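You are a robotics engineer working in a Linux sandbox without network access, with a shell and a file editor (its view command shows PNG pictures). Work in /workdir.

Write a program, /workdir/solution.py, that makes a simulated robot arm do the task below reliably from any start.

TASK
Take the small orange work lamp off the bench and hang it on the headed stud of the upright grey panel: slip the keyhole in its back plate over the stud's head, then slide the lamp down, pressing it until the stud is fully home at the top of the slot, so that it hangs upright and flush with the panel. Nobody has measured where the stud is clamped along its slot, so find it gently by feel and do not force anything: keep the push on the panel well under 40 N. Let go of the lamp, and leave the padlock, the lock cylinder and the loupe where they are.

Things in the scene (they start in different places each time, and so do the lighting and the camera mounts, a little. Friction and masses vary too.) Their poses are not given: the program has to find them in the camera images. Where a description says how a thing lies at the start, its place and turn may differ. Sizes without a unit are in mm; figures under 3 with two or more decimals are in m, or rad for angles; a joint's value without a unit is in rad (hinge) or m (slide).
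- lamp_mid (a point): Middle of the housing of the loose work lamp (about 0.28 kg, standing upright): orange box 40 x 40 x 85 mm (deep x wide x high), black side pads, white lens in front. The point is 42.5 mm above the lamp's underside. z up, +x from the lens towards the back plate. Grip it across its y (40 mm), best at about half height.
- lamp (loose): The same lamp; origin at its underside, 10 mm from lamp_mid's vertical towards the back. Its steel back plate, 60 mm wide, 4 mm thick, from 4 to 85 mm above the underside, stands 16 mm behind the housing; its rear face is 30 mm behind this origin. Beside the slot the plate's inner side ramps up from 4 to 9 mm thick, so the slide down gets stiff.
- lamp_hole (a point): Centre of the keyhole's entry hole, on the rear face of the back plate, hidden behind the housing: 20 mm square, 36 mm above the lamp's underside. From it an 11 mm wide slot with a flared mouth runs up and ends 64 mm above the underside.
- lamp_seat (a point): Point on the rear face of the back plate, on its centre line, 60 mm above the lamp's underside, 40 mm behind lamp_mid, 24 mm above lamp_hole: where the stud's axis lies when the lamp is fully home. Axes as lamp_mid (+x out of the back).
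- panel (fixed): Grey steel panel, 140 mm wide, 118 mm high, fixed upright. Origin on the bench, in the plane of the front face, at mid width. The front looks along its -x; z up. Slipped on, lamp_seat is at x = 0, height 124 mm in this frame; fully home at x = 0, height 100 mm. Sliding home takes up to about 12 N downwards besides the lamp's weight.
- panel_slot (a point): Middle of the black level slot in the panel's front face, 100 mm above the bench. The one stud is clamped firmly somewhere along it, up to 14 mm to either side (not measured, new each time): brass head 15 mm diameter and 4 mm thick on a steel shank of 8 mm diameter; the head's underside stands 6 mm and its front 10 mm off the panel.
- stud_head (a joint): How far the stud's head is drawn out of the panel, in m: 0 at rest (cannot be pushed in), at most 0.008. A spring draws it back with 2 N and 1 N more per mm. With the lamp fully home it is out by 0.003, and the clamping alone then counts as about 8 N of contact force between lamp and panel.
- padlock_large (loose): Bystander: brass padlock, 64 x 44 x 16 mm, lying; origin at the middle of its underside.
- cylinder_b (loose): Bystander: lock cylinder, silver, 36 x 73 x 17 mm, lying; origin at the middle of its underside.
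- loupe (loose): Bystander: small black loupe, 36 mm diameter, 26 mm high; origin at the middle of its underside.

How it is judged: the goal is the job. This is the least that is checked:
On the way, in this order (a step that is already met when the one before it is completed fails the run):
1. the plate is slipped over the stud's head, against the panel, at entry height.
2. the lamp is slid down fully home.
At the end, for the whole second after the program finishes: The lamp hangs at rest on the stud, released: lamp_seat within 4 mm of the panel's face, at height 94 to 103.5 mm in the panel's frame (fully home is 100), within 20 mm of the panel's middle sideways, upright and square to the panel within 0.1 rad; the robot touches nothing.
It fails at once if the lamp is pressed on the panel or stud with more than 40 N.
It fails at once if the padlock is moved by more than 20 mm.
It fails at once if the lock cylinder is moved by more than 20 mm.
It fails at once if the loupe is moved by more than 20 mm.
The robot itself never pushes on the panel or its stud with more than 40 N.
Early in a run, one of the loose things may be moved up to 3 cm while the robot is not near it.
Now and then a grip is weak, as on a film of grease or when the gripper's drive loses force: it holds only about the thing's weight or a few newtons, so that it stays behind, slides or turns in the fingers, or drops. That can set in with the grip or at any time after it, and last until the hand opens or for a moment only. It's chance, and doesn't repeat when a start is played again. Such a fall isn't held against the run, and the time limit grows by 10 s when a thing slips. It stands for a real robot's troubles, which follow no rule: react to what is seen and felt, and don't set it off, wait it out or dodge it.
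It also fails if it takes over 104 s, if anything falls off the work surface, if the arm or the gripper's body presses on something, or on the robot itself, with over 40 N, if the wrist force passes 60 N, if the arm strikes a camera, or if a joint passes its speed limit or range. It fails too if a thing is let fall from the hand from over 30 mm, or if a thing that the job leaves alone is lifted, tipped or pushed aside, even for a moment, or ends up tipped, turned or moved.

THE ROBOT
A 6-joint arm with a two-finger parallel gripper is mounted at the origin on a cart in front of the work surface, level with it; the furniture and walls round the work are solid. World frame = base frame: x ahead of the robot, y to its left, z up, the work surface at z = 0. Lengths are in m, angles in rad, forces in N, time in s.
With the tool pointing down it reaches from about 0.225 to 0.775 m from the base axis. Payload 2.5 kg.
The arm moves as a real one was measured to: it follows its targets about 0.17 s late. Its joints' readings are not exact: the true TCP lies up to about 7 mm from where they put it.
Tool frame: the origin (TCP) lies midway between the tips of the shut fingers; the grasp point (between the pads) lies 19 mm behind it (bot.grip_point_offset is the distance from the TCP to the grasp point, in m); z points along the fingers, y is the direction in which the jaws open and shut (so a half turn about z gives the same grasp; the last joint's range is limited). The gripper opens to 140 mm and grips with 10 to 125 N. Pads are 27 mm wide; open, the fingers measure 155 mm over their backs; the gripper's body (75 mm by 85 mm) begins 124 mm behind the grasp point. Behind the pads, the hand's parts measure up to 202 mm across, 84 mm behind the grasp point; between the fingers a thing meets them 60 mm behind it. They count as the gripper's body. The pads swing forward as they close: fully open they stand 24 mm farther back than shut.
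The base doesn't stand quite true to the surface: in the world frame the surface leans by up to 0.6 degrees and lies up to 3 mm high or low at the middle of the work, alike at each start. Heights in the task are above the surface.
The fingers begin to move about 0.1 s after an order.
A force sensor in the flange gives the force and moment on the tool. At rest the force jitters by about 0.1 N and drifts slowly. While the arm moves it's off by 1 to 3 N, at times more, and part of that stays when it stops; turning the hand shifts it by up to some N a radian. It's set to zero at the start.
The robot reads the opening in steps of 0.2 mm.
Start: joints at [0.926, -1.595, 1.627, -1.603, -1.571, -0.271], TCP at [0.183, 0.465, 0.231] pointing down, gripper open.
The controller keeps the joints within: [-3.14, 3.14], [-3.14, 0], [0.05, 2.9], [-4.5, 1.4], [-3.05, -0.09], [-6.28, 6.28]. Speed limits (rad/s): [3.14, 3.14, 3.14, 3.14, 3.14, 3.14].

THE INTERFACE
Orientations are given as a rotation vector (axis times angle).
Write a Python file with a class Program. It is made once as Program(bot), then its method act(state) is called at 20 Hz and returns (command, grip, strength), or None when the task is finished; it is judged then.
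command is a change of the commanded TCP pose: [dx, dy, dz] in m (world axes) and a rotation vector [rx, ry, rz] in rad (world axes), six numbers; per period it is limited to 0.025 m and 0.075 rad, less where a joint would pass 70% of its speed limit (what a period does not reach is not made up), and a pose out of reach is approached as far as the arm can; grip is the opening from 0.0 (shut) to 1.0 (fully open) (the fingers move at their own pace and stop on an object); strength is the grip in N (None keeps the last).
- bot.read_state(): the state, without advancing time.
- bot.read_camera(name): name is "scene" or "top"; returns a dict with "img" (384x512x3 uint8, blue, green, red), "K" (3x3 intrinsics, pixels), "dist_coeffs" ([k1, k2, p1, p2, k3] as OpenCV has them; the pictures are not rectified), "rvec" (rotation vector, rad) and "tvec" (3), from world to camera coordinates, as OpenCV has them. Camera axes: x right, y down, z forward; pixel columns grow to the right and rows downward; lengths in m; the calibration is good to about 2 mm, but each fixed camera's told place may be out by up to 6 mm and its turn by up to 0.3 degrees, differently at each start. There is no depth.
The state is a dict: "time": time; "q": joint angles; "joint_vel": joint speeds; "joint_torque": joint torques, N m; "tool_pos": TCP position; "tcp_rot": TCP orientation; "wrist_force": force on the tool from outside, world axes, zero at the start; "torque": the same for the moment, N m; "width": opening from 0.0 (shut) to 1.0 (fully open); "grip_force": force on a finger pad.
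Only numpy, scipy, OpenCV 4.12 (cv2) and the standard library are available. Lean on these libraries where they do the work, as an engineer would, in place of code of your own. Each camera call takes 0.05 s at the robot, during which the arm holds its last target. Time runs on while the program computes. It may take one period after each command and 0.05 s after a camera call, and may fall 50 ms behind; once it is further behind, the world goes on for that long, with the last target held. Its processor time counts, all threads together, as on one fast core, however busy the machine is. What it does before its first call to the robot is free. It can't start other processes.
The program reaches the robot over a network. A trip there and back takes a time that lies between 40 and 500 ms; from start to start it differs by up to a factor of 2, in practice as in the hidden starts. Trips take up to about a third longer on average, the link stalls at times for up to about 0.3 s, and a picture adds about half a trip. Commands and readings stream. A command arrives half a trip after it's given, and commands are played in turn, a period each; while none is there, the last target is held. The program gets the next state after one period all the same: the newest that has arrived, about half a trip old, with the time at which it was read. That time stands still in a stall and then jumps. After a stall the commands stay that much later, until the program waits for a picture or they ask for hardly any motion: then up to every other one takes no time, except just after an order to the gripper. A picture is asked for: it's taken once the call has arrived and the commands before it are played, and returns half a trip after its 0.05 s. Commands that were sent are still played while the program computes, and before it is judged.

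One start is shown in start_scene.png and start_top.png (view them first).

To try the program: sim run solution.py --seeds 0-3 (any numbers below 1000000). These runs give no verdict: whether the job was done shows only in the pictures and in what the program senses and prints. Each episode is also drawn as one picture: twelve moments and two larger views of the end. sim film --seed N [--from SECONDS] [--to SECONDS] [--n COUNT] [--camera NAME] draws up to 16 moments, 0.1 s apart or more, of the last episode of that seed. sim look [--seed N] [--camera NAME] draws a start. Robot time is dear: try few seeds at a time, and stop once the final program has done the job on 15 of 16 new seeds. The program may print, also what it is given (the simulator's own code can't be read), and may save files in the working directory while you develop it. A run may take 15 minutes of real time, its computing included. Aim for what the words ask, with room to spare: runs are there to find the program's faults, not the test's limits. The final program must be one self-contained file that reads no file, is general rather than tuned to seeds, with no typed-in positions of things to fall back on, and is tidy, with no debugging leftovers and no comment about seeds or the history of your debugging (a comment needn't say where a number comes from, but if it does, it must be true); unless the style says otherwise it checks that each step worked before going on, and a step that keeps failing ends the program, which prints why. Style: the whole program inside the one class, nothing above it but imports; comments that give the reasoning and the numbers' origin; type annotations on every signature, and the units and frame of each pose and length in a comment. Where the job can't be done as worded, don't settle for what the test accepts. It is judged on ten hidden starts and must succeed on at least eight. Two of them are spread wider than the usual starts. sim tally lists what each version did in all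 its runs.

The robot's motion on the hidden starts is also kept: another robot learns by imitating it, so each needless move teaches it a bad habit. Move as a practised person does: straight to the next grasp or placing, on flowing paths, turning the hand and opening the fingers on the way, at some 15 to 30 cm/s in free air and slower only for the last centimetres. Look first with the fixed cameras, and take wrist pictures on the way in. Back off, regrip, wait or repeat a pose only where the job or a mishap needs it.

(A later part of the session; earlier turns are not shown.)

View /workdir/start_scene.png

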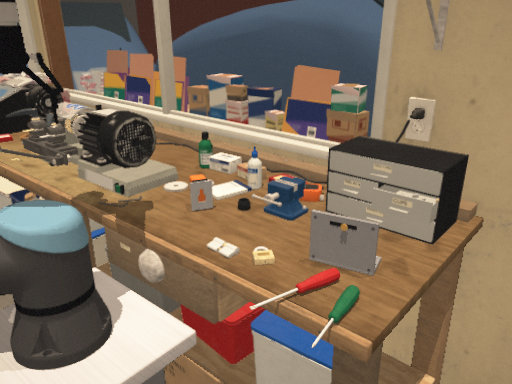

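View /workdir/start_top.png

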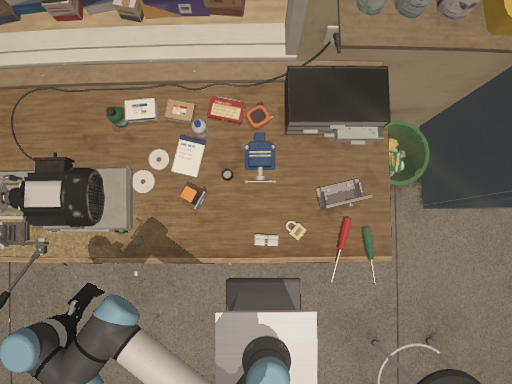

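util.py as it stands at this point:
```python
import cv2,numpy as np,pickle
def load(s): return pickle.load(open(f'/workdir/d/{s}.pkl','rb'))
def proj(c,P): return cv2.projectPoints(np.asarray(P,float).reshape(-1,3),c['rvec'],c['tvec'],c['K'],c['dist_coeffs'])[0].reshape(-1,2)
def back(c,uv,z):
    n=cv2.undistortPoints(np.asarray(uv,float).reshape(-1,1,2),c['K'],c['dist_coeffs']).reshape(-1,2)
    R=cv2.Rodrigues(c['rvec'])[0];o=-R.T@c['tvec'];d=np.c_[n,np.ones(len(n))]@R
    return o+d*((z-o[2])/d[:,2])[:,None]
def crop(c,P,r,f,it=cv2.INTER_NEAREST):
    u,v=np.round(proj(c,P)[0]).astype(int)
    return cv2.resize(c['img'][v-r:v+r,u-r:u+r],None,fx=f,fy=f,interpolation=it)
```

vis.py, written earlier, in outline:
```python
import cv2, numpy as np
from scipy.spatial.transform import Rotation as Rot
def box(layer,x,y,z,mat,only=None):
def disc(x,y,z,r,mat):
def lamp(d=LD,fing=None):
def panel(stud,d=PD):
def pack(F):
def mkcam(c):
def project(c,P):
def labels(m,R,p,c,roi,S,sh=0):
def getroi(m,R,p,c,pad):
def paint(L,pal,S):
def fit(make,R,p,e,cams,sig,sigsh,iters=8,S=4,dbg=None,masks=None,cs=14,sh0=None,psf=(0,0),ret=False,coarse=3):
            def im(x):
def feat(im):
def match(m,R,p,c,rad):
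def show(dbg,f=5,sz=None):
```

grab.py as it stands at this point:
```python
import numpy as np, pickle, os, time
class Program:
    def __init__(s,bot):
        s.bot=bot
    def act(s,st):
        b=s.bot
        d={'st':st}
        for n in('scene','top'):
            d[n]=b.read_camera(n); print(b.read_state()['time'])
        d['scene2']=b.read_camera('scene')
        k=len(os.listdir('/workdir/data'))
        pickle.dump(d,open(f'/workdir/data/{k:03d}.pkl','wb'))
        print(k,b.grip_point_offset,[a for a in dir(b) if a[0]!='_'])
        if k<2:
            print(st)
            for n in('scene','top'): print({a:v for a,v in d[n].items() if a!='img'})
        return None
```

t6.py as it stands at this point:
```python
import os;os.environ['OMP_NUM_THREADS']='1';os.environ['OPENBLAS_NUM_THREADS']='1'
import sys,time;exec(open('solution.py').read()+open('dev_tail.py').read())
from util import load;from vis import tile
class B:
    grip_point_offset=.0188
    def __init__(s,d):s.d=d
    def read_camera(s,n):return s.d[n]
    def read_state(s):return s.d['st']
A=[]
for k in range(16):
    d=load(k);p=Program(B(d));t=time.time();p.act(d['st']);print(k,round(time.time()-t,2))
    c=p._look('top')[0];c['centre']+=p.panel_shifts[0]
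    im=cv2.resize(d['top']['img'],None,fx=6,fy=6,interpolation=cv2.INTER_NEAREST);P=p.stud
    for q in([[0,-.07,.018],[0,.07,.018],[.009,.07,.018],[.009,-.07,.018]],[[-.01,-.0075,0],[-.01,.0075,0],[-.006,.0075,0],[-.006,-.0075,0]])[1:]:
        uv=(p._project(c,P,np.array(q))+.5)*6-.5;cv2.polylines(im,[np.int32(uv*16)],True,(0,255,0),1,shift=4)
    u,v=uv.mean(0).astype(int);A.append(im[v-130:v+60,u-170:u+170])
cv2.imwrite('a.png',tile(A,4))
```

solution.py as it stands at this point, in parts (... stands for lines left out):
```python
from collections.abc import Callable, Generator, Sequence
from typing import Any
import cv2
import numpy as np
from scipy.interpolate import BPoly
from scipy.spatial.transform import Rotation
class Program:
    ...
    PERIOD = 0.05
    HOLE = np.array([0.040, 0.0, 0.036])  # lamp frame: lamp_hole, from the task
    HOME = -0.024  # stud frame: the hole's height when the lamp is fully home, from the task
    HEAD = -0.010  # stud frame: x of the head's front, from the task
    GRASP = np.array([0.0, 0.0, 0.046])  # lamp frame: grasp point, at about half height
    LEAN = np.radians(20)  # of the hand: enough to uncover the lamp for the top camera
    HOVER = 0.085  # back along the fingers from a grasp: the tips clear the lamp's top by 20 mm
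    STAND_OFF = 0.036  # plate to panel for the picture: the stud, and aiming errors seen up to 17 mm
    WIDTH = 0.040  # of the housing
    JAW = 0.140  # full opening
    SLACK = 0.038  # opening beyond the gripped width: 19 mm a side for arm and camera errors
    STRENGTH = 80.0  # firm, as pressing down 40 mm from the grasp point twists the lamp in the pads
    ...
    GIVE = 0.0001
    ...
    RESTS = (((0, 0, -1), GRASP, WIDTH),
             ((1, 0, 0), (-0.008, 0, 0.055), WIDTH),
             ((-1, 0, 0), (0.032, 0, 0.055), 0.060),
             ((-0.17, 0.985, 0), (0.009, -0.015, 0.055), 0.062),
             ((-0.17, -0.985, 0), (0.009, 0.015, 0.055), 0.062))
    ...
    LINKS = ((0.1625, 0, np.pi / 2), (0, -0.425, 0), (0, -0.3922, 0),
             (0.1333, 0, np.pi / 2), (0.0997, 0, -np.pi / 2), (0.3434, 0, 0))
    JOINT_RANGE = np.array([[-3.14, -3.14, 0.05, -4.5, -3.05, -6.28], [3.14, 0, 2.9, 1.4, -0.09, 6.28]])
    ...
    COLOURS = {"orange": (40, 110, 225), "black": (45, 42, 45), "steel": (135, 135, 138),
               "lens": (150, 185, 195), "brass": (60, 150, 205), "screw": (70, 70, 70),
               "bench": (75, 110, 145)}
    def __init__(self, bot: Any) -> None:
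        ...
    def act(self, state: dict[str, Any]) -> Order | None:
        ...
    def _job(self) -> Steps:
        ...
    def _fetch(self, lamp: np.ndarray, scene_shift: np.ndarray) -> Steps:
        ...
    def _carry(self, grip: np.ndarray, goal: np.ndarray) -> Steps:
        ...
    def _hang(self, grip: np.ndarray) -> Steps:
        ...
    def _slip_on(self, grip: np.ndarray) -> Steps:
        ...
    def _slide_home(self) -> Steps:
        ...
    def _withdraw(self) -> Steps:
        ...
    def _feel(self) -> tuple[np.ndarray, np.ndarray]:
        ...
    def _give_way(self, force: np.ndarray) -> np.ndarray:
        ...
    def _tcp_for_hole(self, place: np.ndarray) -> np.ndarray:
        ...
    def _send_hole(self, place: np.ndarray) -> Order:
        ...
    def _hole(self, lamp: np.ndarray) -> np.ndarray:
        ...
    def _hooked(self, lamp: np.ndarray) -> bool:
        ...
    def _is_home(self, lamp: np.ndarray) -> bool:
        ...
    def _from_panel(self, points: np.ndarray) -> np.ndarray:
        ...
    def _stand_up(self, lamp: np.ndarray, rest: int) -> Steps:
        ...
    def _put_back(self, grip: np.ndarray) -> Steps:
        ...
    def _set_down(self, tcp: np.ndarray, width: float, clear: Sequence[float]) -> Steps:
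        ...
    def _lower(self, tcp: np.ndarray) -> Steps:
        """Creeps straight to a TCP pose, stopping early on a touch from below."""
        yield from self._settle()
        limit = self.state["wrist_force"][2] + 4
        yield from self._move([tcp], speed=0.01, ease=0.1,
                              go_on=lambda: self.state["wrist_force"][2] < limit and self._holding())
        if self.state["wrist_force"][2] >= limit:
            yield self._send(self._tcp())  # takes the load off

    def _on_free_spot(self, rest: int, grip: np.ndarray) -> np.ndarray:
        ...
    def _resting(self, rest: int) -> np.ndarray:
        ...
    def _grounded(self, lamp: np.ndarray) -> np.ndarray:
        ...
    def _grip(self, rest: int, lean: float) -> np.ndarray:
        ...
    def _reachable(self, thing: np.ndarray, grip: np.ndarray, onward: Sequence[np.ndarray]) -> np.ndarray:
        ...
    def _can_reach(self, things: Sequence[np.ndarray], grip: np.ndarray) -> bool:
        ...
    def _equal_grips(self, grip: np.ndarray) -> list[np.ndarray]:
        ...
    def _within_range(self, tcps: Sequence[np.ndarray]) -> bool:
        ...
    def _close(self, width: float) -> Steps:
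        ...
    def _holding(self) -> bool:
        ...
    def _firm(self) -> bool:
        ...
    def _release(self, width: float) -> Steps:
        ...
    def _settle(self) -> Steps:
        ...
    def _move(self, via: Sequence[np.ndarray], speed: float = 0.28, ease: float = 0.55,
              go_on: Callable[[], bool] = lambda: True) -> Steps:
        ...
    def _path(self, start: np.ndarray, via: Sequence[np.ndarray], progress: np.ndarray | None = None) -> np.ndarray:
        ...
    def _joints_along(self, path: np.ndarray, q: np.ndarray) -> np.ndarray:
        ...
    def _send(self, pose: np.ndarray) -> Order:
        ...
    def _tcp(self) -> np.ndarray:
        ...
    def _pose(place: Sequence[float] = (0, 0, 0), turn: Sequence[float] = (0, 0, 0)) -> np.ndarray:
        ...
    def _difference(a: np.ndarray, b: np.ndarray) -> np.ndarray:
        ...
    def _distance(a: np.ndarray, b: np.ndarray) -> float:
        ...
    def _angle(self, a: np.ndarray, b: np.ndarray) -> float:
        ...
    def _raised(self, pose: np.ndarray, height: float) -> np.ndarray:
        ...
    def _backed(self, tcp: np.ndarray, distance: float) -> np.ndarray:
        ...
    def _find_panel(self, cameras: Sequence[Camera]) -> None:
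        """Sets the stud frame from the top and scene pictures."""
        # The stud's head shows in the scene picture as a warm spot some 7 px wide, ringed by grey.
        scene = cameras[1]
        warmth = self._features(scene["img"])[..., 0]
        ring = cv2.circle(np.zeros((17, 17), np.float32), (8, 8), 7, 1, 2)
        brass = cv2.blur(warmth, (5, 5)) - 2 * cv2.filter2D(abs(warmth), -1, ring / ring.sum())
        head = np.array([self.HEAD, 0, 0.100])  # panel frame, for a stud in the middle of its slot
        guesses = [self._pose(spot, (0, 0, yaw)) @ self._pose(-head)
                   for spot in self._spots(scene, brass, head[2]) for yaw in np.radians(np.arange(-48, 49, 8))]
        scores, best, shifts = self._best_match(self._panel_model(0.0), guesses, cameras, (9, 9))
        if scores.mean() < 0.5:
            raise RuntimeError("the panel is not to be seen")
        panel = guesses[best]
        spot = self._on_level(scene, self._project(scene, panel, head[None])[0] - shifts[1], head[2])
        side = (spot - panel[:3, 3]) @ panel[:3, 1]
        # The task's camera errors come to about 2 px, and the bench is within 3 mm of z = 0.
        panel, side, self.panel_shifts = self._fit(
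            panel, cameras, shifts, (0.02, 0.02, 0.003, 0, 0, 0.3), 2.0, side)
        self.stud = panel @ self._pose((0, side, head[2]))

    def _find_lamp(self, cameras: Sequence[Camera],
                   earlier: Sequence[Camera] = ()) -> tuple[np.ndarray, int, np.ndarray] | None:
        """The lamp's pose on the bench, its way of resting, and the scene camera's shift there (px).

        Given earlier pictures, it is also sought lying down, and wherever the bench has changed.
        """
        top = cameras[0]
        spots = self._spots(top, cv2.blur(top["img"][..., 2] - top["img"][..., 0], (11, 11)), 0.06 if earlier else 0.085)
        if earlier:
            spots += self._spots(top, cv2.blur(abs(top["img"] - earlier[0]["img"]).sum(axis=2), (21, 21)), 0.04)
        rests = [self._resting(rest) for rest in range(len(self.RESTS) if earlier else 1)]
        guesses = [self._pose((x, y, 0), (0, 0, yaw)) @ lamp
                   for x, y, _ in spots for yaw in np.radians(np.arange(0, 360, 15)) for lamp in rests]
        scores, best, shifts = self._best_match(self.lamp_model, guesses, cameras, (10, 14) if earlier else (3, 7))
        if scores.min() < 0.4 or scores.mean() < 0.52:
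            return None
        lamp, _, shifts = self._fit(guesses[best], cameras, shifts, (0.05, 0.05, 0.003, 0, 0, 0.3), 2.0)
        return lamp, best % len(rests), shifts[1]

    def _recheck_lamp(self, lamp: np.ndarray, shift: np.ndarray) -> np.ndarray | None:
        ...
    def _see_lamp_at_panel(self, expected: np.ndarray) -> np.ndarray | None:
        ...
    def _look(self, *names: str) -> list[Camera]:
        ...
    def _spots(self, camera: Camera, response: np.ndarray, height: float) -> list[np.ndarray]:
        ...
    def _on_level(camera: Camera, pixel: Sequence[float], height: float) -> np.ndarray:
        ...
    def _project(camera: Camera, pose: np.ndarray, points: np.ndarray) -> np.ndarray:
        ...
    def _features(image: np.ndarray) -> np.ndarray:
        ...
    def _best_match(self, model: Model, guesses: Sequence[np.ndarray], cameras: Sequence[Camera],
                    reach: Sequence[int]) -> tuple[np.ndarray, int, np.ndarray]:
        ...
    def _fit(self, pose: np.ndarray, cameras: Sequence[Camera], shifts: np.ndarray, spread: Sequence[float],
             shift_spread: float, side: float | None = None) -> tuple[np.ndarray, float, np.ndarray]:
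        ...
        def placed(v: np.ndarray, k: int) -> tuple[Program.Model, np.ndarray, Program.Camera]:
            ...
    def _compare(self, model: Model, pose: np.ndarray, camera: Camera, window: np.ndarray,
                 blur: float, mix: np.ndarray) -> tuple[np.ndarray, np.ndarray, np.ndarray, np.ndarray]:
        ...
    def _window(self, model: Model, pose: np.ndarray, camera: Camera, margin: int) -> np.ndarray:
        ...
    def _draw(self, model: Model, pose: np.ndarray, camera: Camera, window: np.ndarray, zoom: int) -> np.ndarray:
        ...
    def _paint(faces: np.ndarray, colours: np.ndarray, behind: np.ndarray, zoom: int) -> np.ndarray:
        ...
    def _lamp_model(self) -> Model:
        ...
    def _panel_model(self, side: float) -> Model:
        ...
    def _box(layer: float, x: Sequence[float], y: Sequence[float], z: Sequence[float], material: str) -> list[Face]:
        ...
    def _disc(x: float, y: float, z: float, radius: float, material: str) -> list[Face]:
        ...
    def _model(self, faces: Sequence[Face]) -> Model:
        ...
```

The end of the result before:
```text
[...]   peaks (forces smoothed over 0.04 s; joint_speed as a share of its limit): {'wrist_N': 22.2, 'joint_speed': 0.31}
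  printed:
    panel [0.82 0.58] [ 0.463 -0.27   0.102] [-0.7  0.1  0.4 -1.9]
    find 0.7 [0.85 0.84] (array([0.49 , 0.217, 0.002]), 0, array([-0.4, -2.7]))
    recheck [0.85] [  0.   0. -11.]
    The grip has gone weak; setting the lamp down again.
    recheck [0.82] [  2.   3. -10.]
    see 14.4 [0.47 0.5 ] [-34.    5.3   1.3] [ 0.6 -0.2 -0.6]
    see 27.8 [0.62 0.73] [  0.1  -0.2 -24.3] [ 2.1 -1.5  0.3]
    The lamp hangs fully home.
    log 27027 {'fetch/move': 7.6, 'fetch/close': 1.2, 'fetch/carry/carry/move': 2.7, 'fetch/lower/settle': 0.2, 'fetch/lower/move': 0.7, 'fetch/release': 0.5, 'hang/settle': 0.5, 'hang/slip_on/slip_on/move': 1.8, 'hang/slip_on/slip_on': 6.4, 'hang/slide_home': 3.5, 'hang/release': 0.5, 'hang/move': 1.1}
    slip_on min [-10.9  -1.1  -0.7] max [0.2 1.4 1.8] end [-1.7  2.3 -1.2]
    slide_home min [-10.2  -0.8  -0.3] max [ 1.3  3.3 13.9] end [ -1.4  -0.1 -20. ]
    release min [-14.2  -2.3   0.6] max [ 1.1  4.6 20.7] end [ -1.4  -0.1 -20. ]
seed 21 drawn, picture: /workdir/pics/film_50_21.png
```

```bash
cd /workdir; mkdir -p data2; sed -e 's#/workdir/data#/workdir/data2#g' -e "s/d\['scene2'\].*//" -e 's/; print(b.read_state.*//' -e 's/k=len.*/k=int(abs(d["top"]["tvec"][0])*1e9)/' -e 's/print(k,.*/print("K",k)/' -e 's/if k<2/if 0/' grab.py > grab2.py; sim run grab2.py --seeds 16-63 > o; python3 - <<'E'
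import re,shutil
for s,k in re.findall(r'seed (\d+): .*?K (\d+)',open('o').read(),re.S): shutil.copy(f'data2/{int(k):03d}.pkl',f'd/{s}.pkl')
from util import *
d=load(28);cv2.imwrite('a.png',np.hstack([cv2.resize(d['scene']['img'][140:300,200:400],None,fx=5,fy=5,interpolation=0),cv2.resize(d['top']['img'][120:280,200:400],None,fx=5,fy=5,interpolation=0)]))
E
ls d | wc -l
```

View /workdir/a.png

```text
64
```

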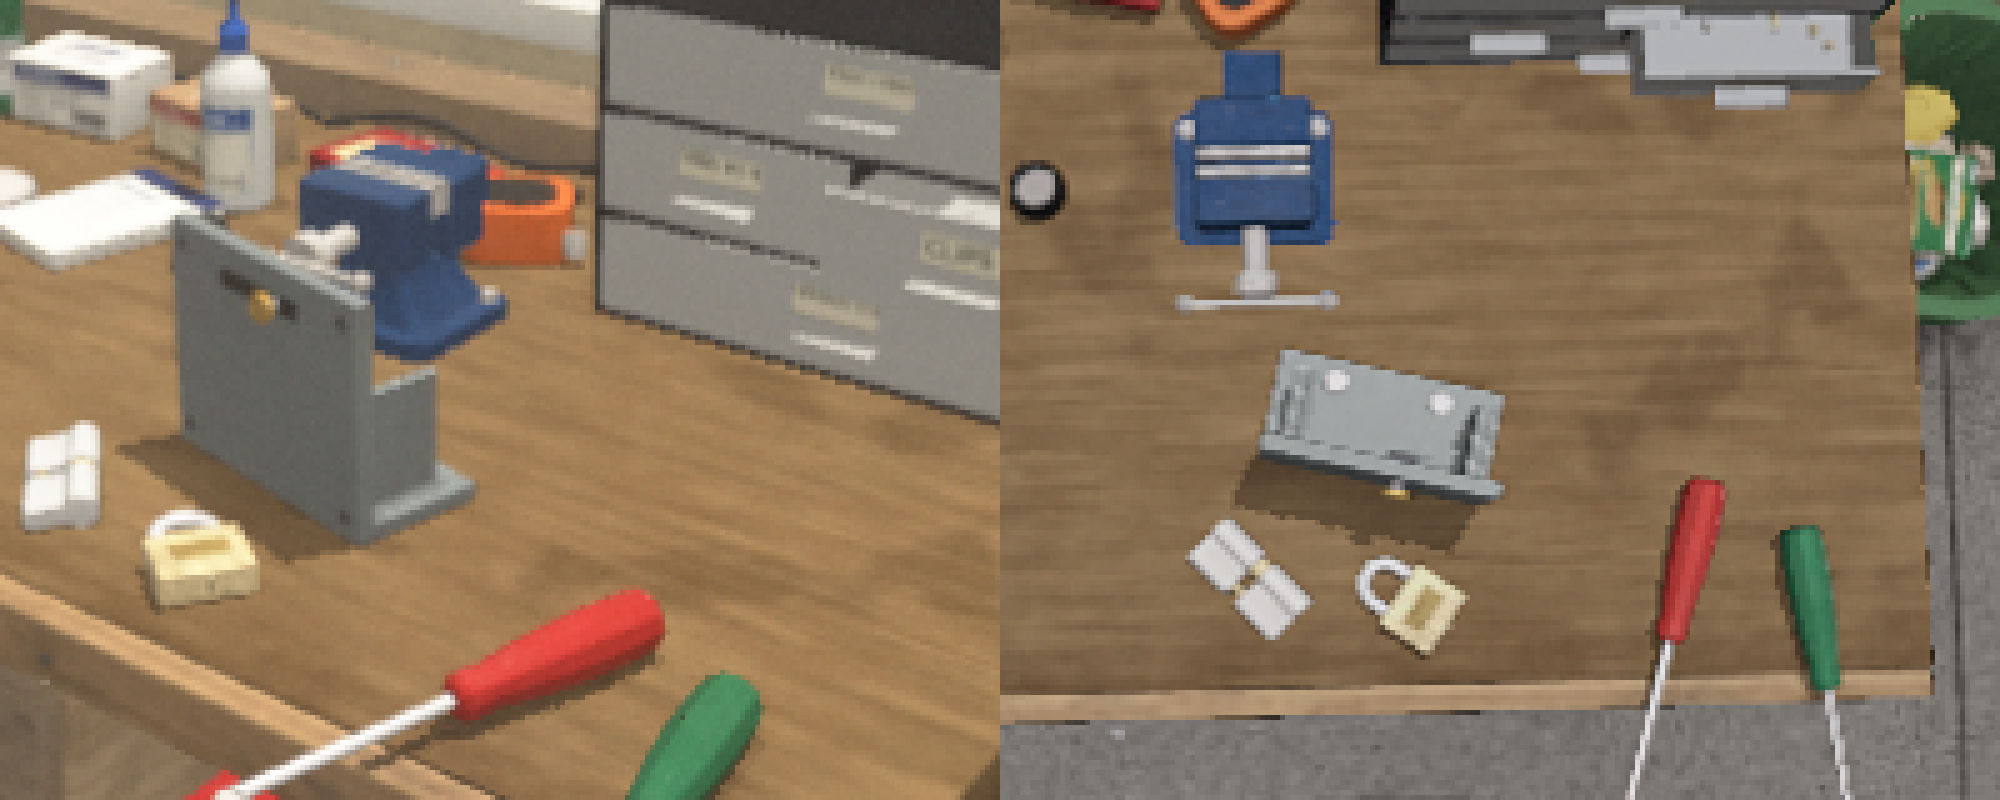

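```bash
cd /workdir; python3 - <<'E'
s=open('solution.py').read()
def rep(a,b):
    global s
    assert s.count(a)==1,a
    s=s.replace(a,b)
a=s.index("        head = np.array([self.HEAD, 0, 0.100])");b=s.index("    def _find_lamp(")
s=s[:a]+'''        guesses = [(self._pose(spot, (0, 0, yaw)) @ self._pose((-self.HEAD, -side, -self.STUD_HEIGHT)), side)
                   for spot in self._spots(scene, brass, self.STUD_HEIGHT)
                   for yaw in np.radians(np.arange(-45, 46, 9)) for side in (-0.009, 0.0, 0.009)]
        # The guesses already have the head on its spot in the scene picture, so they may not shift there.
        scores, best, shifts = self._best_match(self._panel_model(0.0), [pose for pose, _ in guesses], cameras, (7, 0))
        if scores.mean() < 0.35:
            raise RuntimeError("the panel is not to be seen")
        # The task's camera errors come to about 2 px, and the bench is within 3 mm of z = 0.
        panel, side, self.panel_shifts = self._fit(
            guesses[best][0], cameras, shifts, (0.02, 0.02, 0.003, 0, 0, 0.3), 2.0, guesses[best][1])
        self.stud = panel @ self._pose((0, side, self.STUD_HEIGHT))
        scene = {**scene, "centre": scene["centre"] + self.panel_shifts[1]}
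        u, v = self._project(scene, self.stud, np.array([[self.HEAD, 0, 0]]))[0].round().astype(int)
        if abs(side) > 0.017 or abs(self.panel_shifts).max() > 7 or warmth[v, u] < 0.5:
            raise RuntimeError("the fitted panel does not agree with the pictures")

'''+s[b:]
rep("    GRASP = ","    STUD_HEIGHT = 0.100  # above the bench, from the task\n    GRASP = ")
rep("speed=0.01, ease=0.1,","speed=0.005, ease=0.1,")
rep('"""Creeps straight to a TCP pose, stopping early on a touch from below."""','"""Creeps straight to a TCP pose, stopping on a touch from below, which the delay lets grow to some 20 N."""')
open('solution.py','w').write(s)
E
cat > t9.py <<'E'
import os;os.environ['OMP_NUM_THREADS']='1';os.environ['OPENBLAS_NUM_THREADS']='1'
import sys,time;exec(open('solution.py').read())
from util import load;from vis import tile
class B:
    grip_point_offset=.0188
    def __init__(s,d):s.d=d
    def read_camera(s,n):return s.d[n]
    def read_state(s):return s.d['st']
A=[];np.set_printoptions(linewidth=200,suppress=True)
for k in range(int(sys.argv[1]),int(sys.argv[2])):
    d=load(k);p=Program(B(d));cams=p._look('top','scene');sc=[];bm=p._best_match;f=p._fit;fs=[];t=time.time()
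    p._best_match=lambda *a:(lambda r:(sc.append(r[0].round(2)),r)[1])(bm(*a));p._fit=lambda *a:(lambda r:(fs.append(r),r)[1])(f(*a))
    try:p._find_panel(cams)
    except RuntimeError as e:print(k,e)
    L=p._find_lamp(cams);t=time.time()-t;p.target=p._tcp();l=L[0]
    try:g=p._reachable(l,p._grip(0,p.LEAN),[p.stud@p._pose((-.036,0,0)-p.HOLE)])
    except RuntimeError as e:print(k,e)
    print(k,*sc,p.stud[:3,3].round(3),round(np.degrees(np.arctan2(p.stud[1,0],p.stud[0,0]))),round(fs[0][1]*1000,1),p.panel_shifts.round(1).ravel(),l[:2,3].round(2),round(np.degrees(np.arctan2(l[1,0],l[0,0]))),round(t,2))
    row=[]
    for c,sh,r in zip(cams,p.panel_shifts,(28,40)):
        c={**c,'centre':c['centre']+sh};im=cv2.resize(c['img'].astype(np.uint8),None,fx=4,fy=4,interpolation=0);y=fs[0][1]
        for q in([[0,-.07-y,.018],[0,.07-y,.018]],[[-.01,-.0075,0],[-.01,.0075,0]],[[-.01,0,-.0075],[-.01,0,.0075]]):
            uv=(p._project(c,p.stud,np.array(q))+.5)*4-.5;cv2.polylines(im,[np.int32(uv*16)],True,(0,255,0),1,shift=4)
        u,v=uv.mean(0).astype(int);row.append(im[v-55:v+40,u-r*3:u+r*3])
    A.append(np.hstack(row))
cv2.imwrite(f'a{sys.argv[1]}.png',tile(A,4))
E
for i in 0 16 32 48; do python3 t9.py $i $((i+16)) > o$i & done; wait; cat o0 o16 o32 o48; python3 -c "
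import cv2,numpy as np;cv2.imwrite('a.png',np.vstack([cv2.imread(f'a{i}.png') for i in(0,16,32,48)]))"
```

View /workdir/a.png

```text
0 [0.89 0.56] [0.72 0.67] [ 0.572 -0.196  0.101] -14 9.0 [-0.8 -0.  -0.3 -0.7] [0.48 0.34] -173 0.76
1 [0.85 0.69] [0.78 0.82] [ 0.512 -0.263  0.098] 13 -5.7 [-1.2  2.8  1.4 -0.1] [0.48 0.21] -126 0.8
2 [0.83 0.53] [0.75 0.79] [ 0.55  -0.14   0.099] -12 2.5 [ 2.1 -0.9 -0.1  0.2] [0.49 0.21] -146 0.77
3 [0.82 0.61] [0.78 0.79] [ 0.549 -0.279  0.099] 2 -11.0 [ 3.4  1.2 -0.6  0.3] [0.46 0.28] -151 0.77
4 [0.82 0.6 ] [0.79 0.79] [ 0.529 -0.269  0.101] -12 3.4 [ 0.8  1.5  1.2 -0.2] [0.39 0.25] 72 0.8
5 [0.89 0.4 ] [0.69 0.8 ] [ 0.419 -0.129  0.098] -6 -12.1 [1.8 2.2 0.5 0.3] [0.4  0.27] 127 0.76
6 [0.81 0.6 ] [0.77 0.81] [ 0.481 -0.231  0.1  ] -3 13.5 [ 2.4  1.8 -0.6 -1.2] [0.5  0.14] 130 0.74
7 [0.89 0.51] [0.78 0.75] [ 0.525 -0.167  0.098] -8 -6.4 [ 0.8 -0.5  0.3  0.2] [0.48 0.22] 70 0.72
8 [0.9  0.55] [0.57 0.69] [ 0.479 -0.147  0.101] 8 10.5 [ 2.1  2.4  0.9 -0.1] [0.42 0.16] 23 0.76
9 [0.88 0.54] [0.73 0.79] [ 0.534 -0.154  0.1  ] 8 6.1 [ 1.  -0.2 -1.  -0.7] [0.39 0.23] 19 0.69
10 [0.91 0.6 ] [0.86 0.83] [ 0.506 -0.198  0.101] -10 0.2 [ 0.2  2.6 -0.5 -1. ] [0.39 0.18] 31 0.7
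11 [0.84 0.53] [0.86 0.83] [ 0.482 -0.169  0.099] -13 -10.2 [1.9 1.4 1.4 1.1] [0.44 0.22] 163 0.75
12 [0.87 0.56] [0.78 0.79] [ 0.574 -0.229  0.098] -9 -4.5 [-0.2  1.8  0.7  0.2] [0.38 0.3 ] 87 0.71
13 [0.89 0.51] [0.83 0.79] [ 0.441 -0.242  0.099] -7 -11.8 [ 0.7 -0.9  0.7 -0.6] [0.4  0.26] -164 0.77
14 [0.82 0.56] [0.83 0.79] [ 0.459 -0.291  0.099] 10 4.0 [ 0.7  1.2  0.6 -0.9] [0.39 0.32] 94 0.79
15 [0.82 0.59] [0.72 0.78] [ 0.569 -0.273  0.1  ] -13 1.4 [-1.2  0.9  1.2  0.6] [0.5 0.2] 24 0.76
16 [0.8 0.6] [0.78 0.77] [ 0.565 -0.193  0.099] -5 2.7 [ 2.8  1.9  0.5 -0.3] [0.4  0.33] -44 0.76
17 [0.6 0.6] [0.82 0.83] [ 0.551 -0.315  0.098] -4 -8.3 [ 1.7  3.1  0.8 -1.4] [0.42 0.14] -48 0.76
18 [0.84 0.58] [0.82 0.8 ] [ 0.476 -0.139  0.099] -12 13.6 [-1.3  0.7  1.6  0.1] [0.49 0.25] -42 0.69
19 [0.86 0.56] [0.89 0.8 ] [ 0.554 -0.171  0.098] -13 -6.1 [-1.  -1.  -1.1  1. ] [0.39 0.33] 12 0.76
20 [0.9  0.56] [0.77 0.8 ] [ 0.537 -0.172  0.1  ] 1 -2.8 [ 2.3  2.1 -0.1 -1.3] [0.39 0.26] -127 0.74
21 [0.83 0.54] [0.85 0.84] [ 0.463 -0.271  0.103] -12 3.4 [-0.8  0.1  0.4 -1.8] [0.49 0.22] -20 0.79
22 [0.82 0.66] [0.7  0.83] [ 0.592 -0.192  0.099] 4 -1.4 [ 1.3 -0.5  0.1  1. ] [0.47 0.15] 45 0.73
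23 [0.88 0.58] [0.85 0.81] [ 0.585 -0.201  0.1  ] -11 4.5 [ 0.9  0.  -0.2 -0.9] [0.42 0.08] 2 0.71
24 [0.8  0.62] [0.7  0.79] [ 0.531 -0.258  0.099] 0 1.8 [-0.2  1.8 -0.   1.8] [0.47 0.26] 160 0.71
25 [0.83 0.63] [0.83 0.78] [ 0.538 -0.22   0.097] -4 -13.4 [0.3 0.9 1.7 0.5] [0.48 0.18] -102 0.91
26 [0.77 0.65] [0.75 0.74] [ 0.54  -0.285  0.097] 6 8.2 [ 1.1  1.8 -0.3  0.6] [0.38 0.3 ] -82 0.78
27 [0.83 0.56] [0.76 0.76] [ 0.485 -0.201  0.096] -5 11.9 [ 2.8  1.3 -1.2  0.7] [0.4  0.21] 174 0.72
28 [0.86 0.24] [0.83 0.77] [ 0.443 -0.056  0.098] -13 -12.9 [0.7 0.5 1.2 0.7] [0.51 0.27] -76 0.77
29 [0.86 0.56] [0.81 0.81] [ 0.49  -0.293  0.1  ] -7 -10.4 [-1.1  2.9  1.3 -0.7] [0.46 0.23] 180 0.77
30 [0.83 0.63] [0.84 0.79] [ 0.5   -0.258  0.098] 2 7.5 [ 1.7  2.8  0.4 -0.7] [0.44 0.11] -52 0.75
31 [0.76 0.56] [0.63 0.67] [ 0.589 -0.166  0.1  ] -1 4.8 [ 1.7  0.1 -0.  -0.1] [0.46 0.04] 80 0.77
32 [0.64 0.64] [0.76 0.82] [ 0.521 -0.3    0.099] -5 4.8 [-1.5 -0.   1.   0.9] [0.4  0.25] -32 0.84
33 [0.88 0.57] [0.83 0.82] [ 0.466 -0.195  0.1  ] -7 2.1 [-1.3  1.   0.3 -0.1] [0.39 0.16] 92 0.73
34 [0.85 0.57] [0.79 0.77] [ 0.514 -0.172  0.101] 4 -1.0 [ 2.3  1.  -0.8 -0.4] [0.35 0.3 ] -25 0.74
35 [0.73 0.69] [0.78 0.88] [ 0.526 -0.32   0.1  ] 13 -11.1 [-0.9  1.   1.2  0.4] [0.49 0.17] -132 0.8
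36 [0.84 0.53] [0.75 0.81] [ 0.452 -0.186  0.099] -3 5.1 [ 2.4  2.9  0.4 -1. ] [0.45 0.19] -134 0.76
37 [0.86 0.63] [0.67 0.75] [ 0.593 -0.18   0.099] 6 -5.3 [ 0.8 -0.6  1.2  1. ] [0.4  0.23] 9 0.71
38 [0.84 0.58] [0.72 0.76] [ 0.464 -0.161  0.099] 4 12.4 [-1.2 -0.5  0.9  0.9] [0.44 0.31] -55 0.8
39 [0.88 0.62] [0.78 0.79] [ 0.46  -0.129  0.1  ] -6 2.2 [ 0.7  1.8  0.6 -0.9] [0.45 0.18] -25 0.68
40 [0.79 0.6 ] [0.73 0.74] [ 0.557 -0.233  0.101] -13 5.2 [ 3.2  2.9  0.5 -2.9] [0.47 0.18] -79 0.76
41 [0.9  0.67] [0.83 0.84] [ 0.552 -0.204  0.1  ] 9 9.6 [-0.4  1.5  1.2 -1.5] [0.38 0.3 ] -121 0.8
42 [0.85 0.55] [0.79 0.8 ] [ 0.455 -0.183  0.098] 6 -11.3 [ 1.8  2.1 -0.2  0.3] [0.44 0.23] -179 0.71
43 [0.67 0.73] [0.75 0.79] [ 0.527 -0.306  0.101] 10 2.3 [ 0.4  0.8  0.2 -1.9] [0.45 0.14] -33 0.91
44 [0.88 0.5 ] [0.83 0.79] [ 0.436 -0.13   0.1  ] 14 -9.0 [ 0.4  0.2 -0.1 -1.5] [0.55 0.16] -71 0.75
45 [0.92 0.57] [0.84 0.85] [ 0.444 -0.149  0.099] 9 0.4 [ 3.6 -1.  -2.4 -0.6] [0.48 0.23] -131 0.74
46 [0.8  0.46] [0.75 0.74] [ 0.566 -0.133  0.097] 3 11.4 [ 0.8 -0.2  0.2  1.1] [0.45 0.27] -155 0.75
47 [0.81 0.5 ] [0.77 0.8 ] [ 0.47  -0.277  0.1  ] -11 13.1 [-0.1 -0.5 -0.3 -0.3] [0.5  0.19] -74 0.9
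48 [0.87 0.6 ] [0.78 0.73] [ 0.506 -0.246  0.096] 5 4.4 [1.7 0.8 0.3 0.8] [0.58 0.15] -89 0.8
49 [0.72 0.71] [0.82 0.79] [ 0.527 -0.293  0.098] 4 4.1 [ 2.5  0.6 -0.3 -0.4] [0.52 0.19] -169 0.73
50 [0.87 0.65] [0.78 0.75] [ 0.449 -0.15   0.099] 13 -6.7 [ 1.4  1.  -0.1 -0.8] [0.42 0.21] -5 0.7
51 [0.89 0.6 ] [0.8  0.82] [ 0.551 -0.262  0.099] -8 7.6 [-0.7  0.1  1.6  0.9] [0.36 0.26] -51 0.74
52 [0.9  0.57] [0.86 0.77] [ 0.479 -0.199  0.098] -14 1.7 [ 4.1  0.6  1.3 -0.7] [0.55 0.12] 19 0.74
53 [0.85 0.53] [0.85 0.79] [ 0.493 -0.15   0.099] 13 -11.2 [ 2.6  1.8 -2.  -1.5] [0.46 0.16] 163 0.74
54 [0.8  0.64] [0.73 0.85] [ 0.552 -0.262  0.1  ] 2 -11.3 [ 0.5 -0.3  0.1  0.6] [0.42 0.19] 139 0.68
55 [0.86 0.54] [0.8  0.79] [ 0.492 -0.171  0.098] -8 -0.7 [ 1.5  2.3  0.5 -0.1] [0.4  0.17] 76 0.73
56 [0.88 0.65] [0.88 0.82] [ 0.511 -0.255  0.101] 6 0.9 [ 2.3  1.7  0.3 -0.6] [0.51 0.19] 92 0.76
57 [0.81 0.62] [0.84 0.85] [ 0.566 -0.187  0.099] -5 -2.4 [0.3 0.3 0.1 1.2] [0.39 0.28] 132 0.72
58 [0.93 0.05] [0.92 0.79] [ 0.443 -0.045  0.099] -8 9.8 [ 0.9  0.4 -1.2 -1.1] [0.5  0.25] 72 0.67
59 [0.84 0.59] [0.77 0.78] [ 0.469 -0.243  0.098] -4 -8.8 [ 2.2  0.4  0.  -0.3] [0.48 0.1 ] -134 0.77
60 [0.84 0.56] [0.77 0.75] [ 0.438 -0.215  0.098] 14 10.6 [ 0.7 -0.4 -0.6  0.8] [0.48 0.29] -155 0.81
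61 [0.86 0.58] [0.69 0.74] [ 0.45  -0.251  0.1  ] 6 -1.5 [ 0.8  0.8  0.6 -0.7] [0.42 0.31] 157 0.88
62 [0.9  0.48] [0.73 0.82] [ 0.449 -0.124  0.1  ] -6 5.3 [ 0.3  2.8  1.1 -0.1] [0.5  0.24] -5 0.75
63 [0.77 0.62] [0.84 0.81] [ 0.509 -0.231  0.102] 0 -8.8 [ 3.4  3.3  2.2 -1.2] [0.5  0.26] -4 0.77
```

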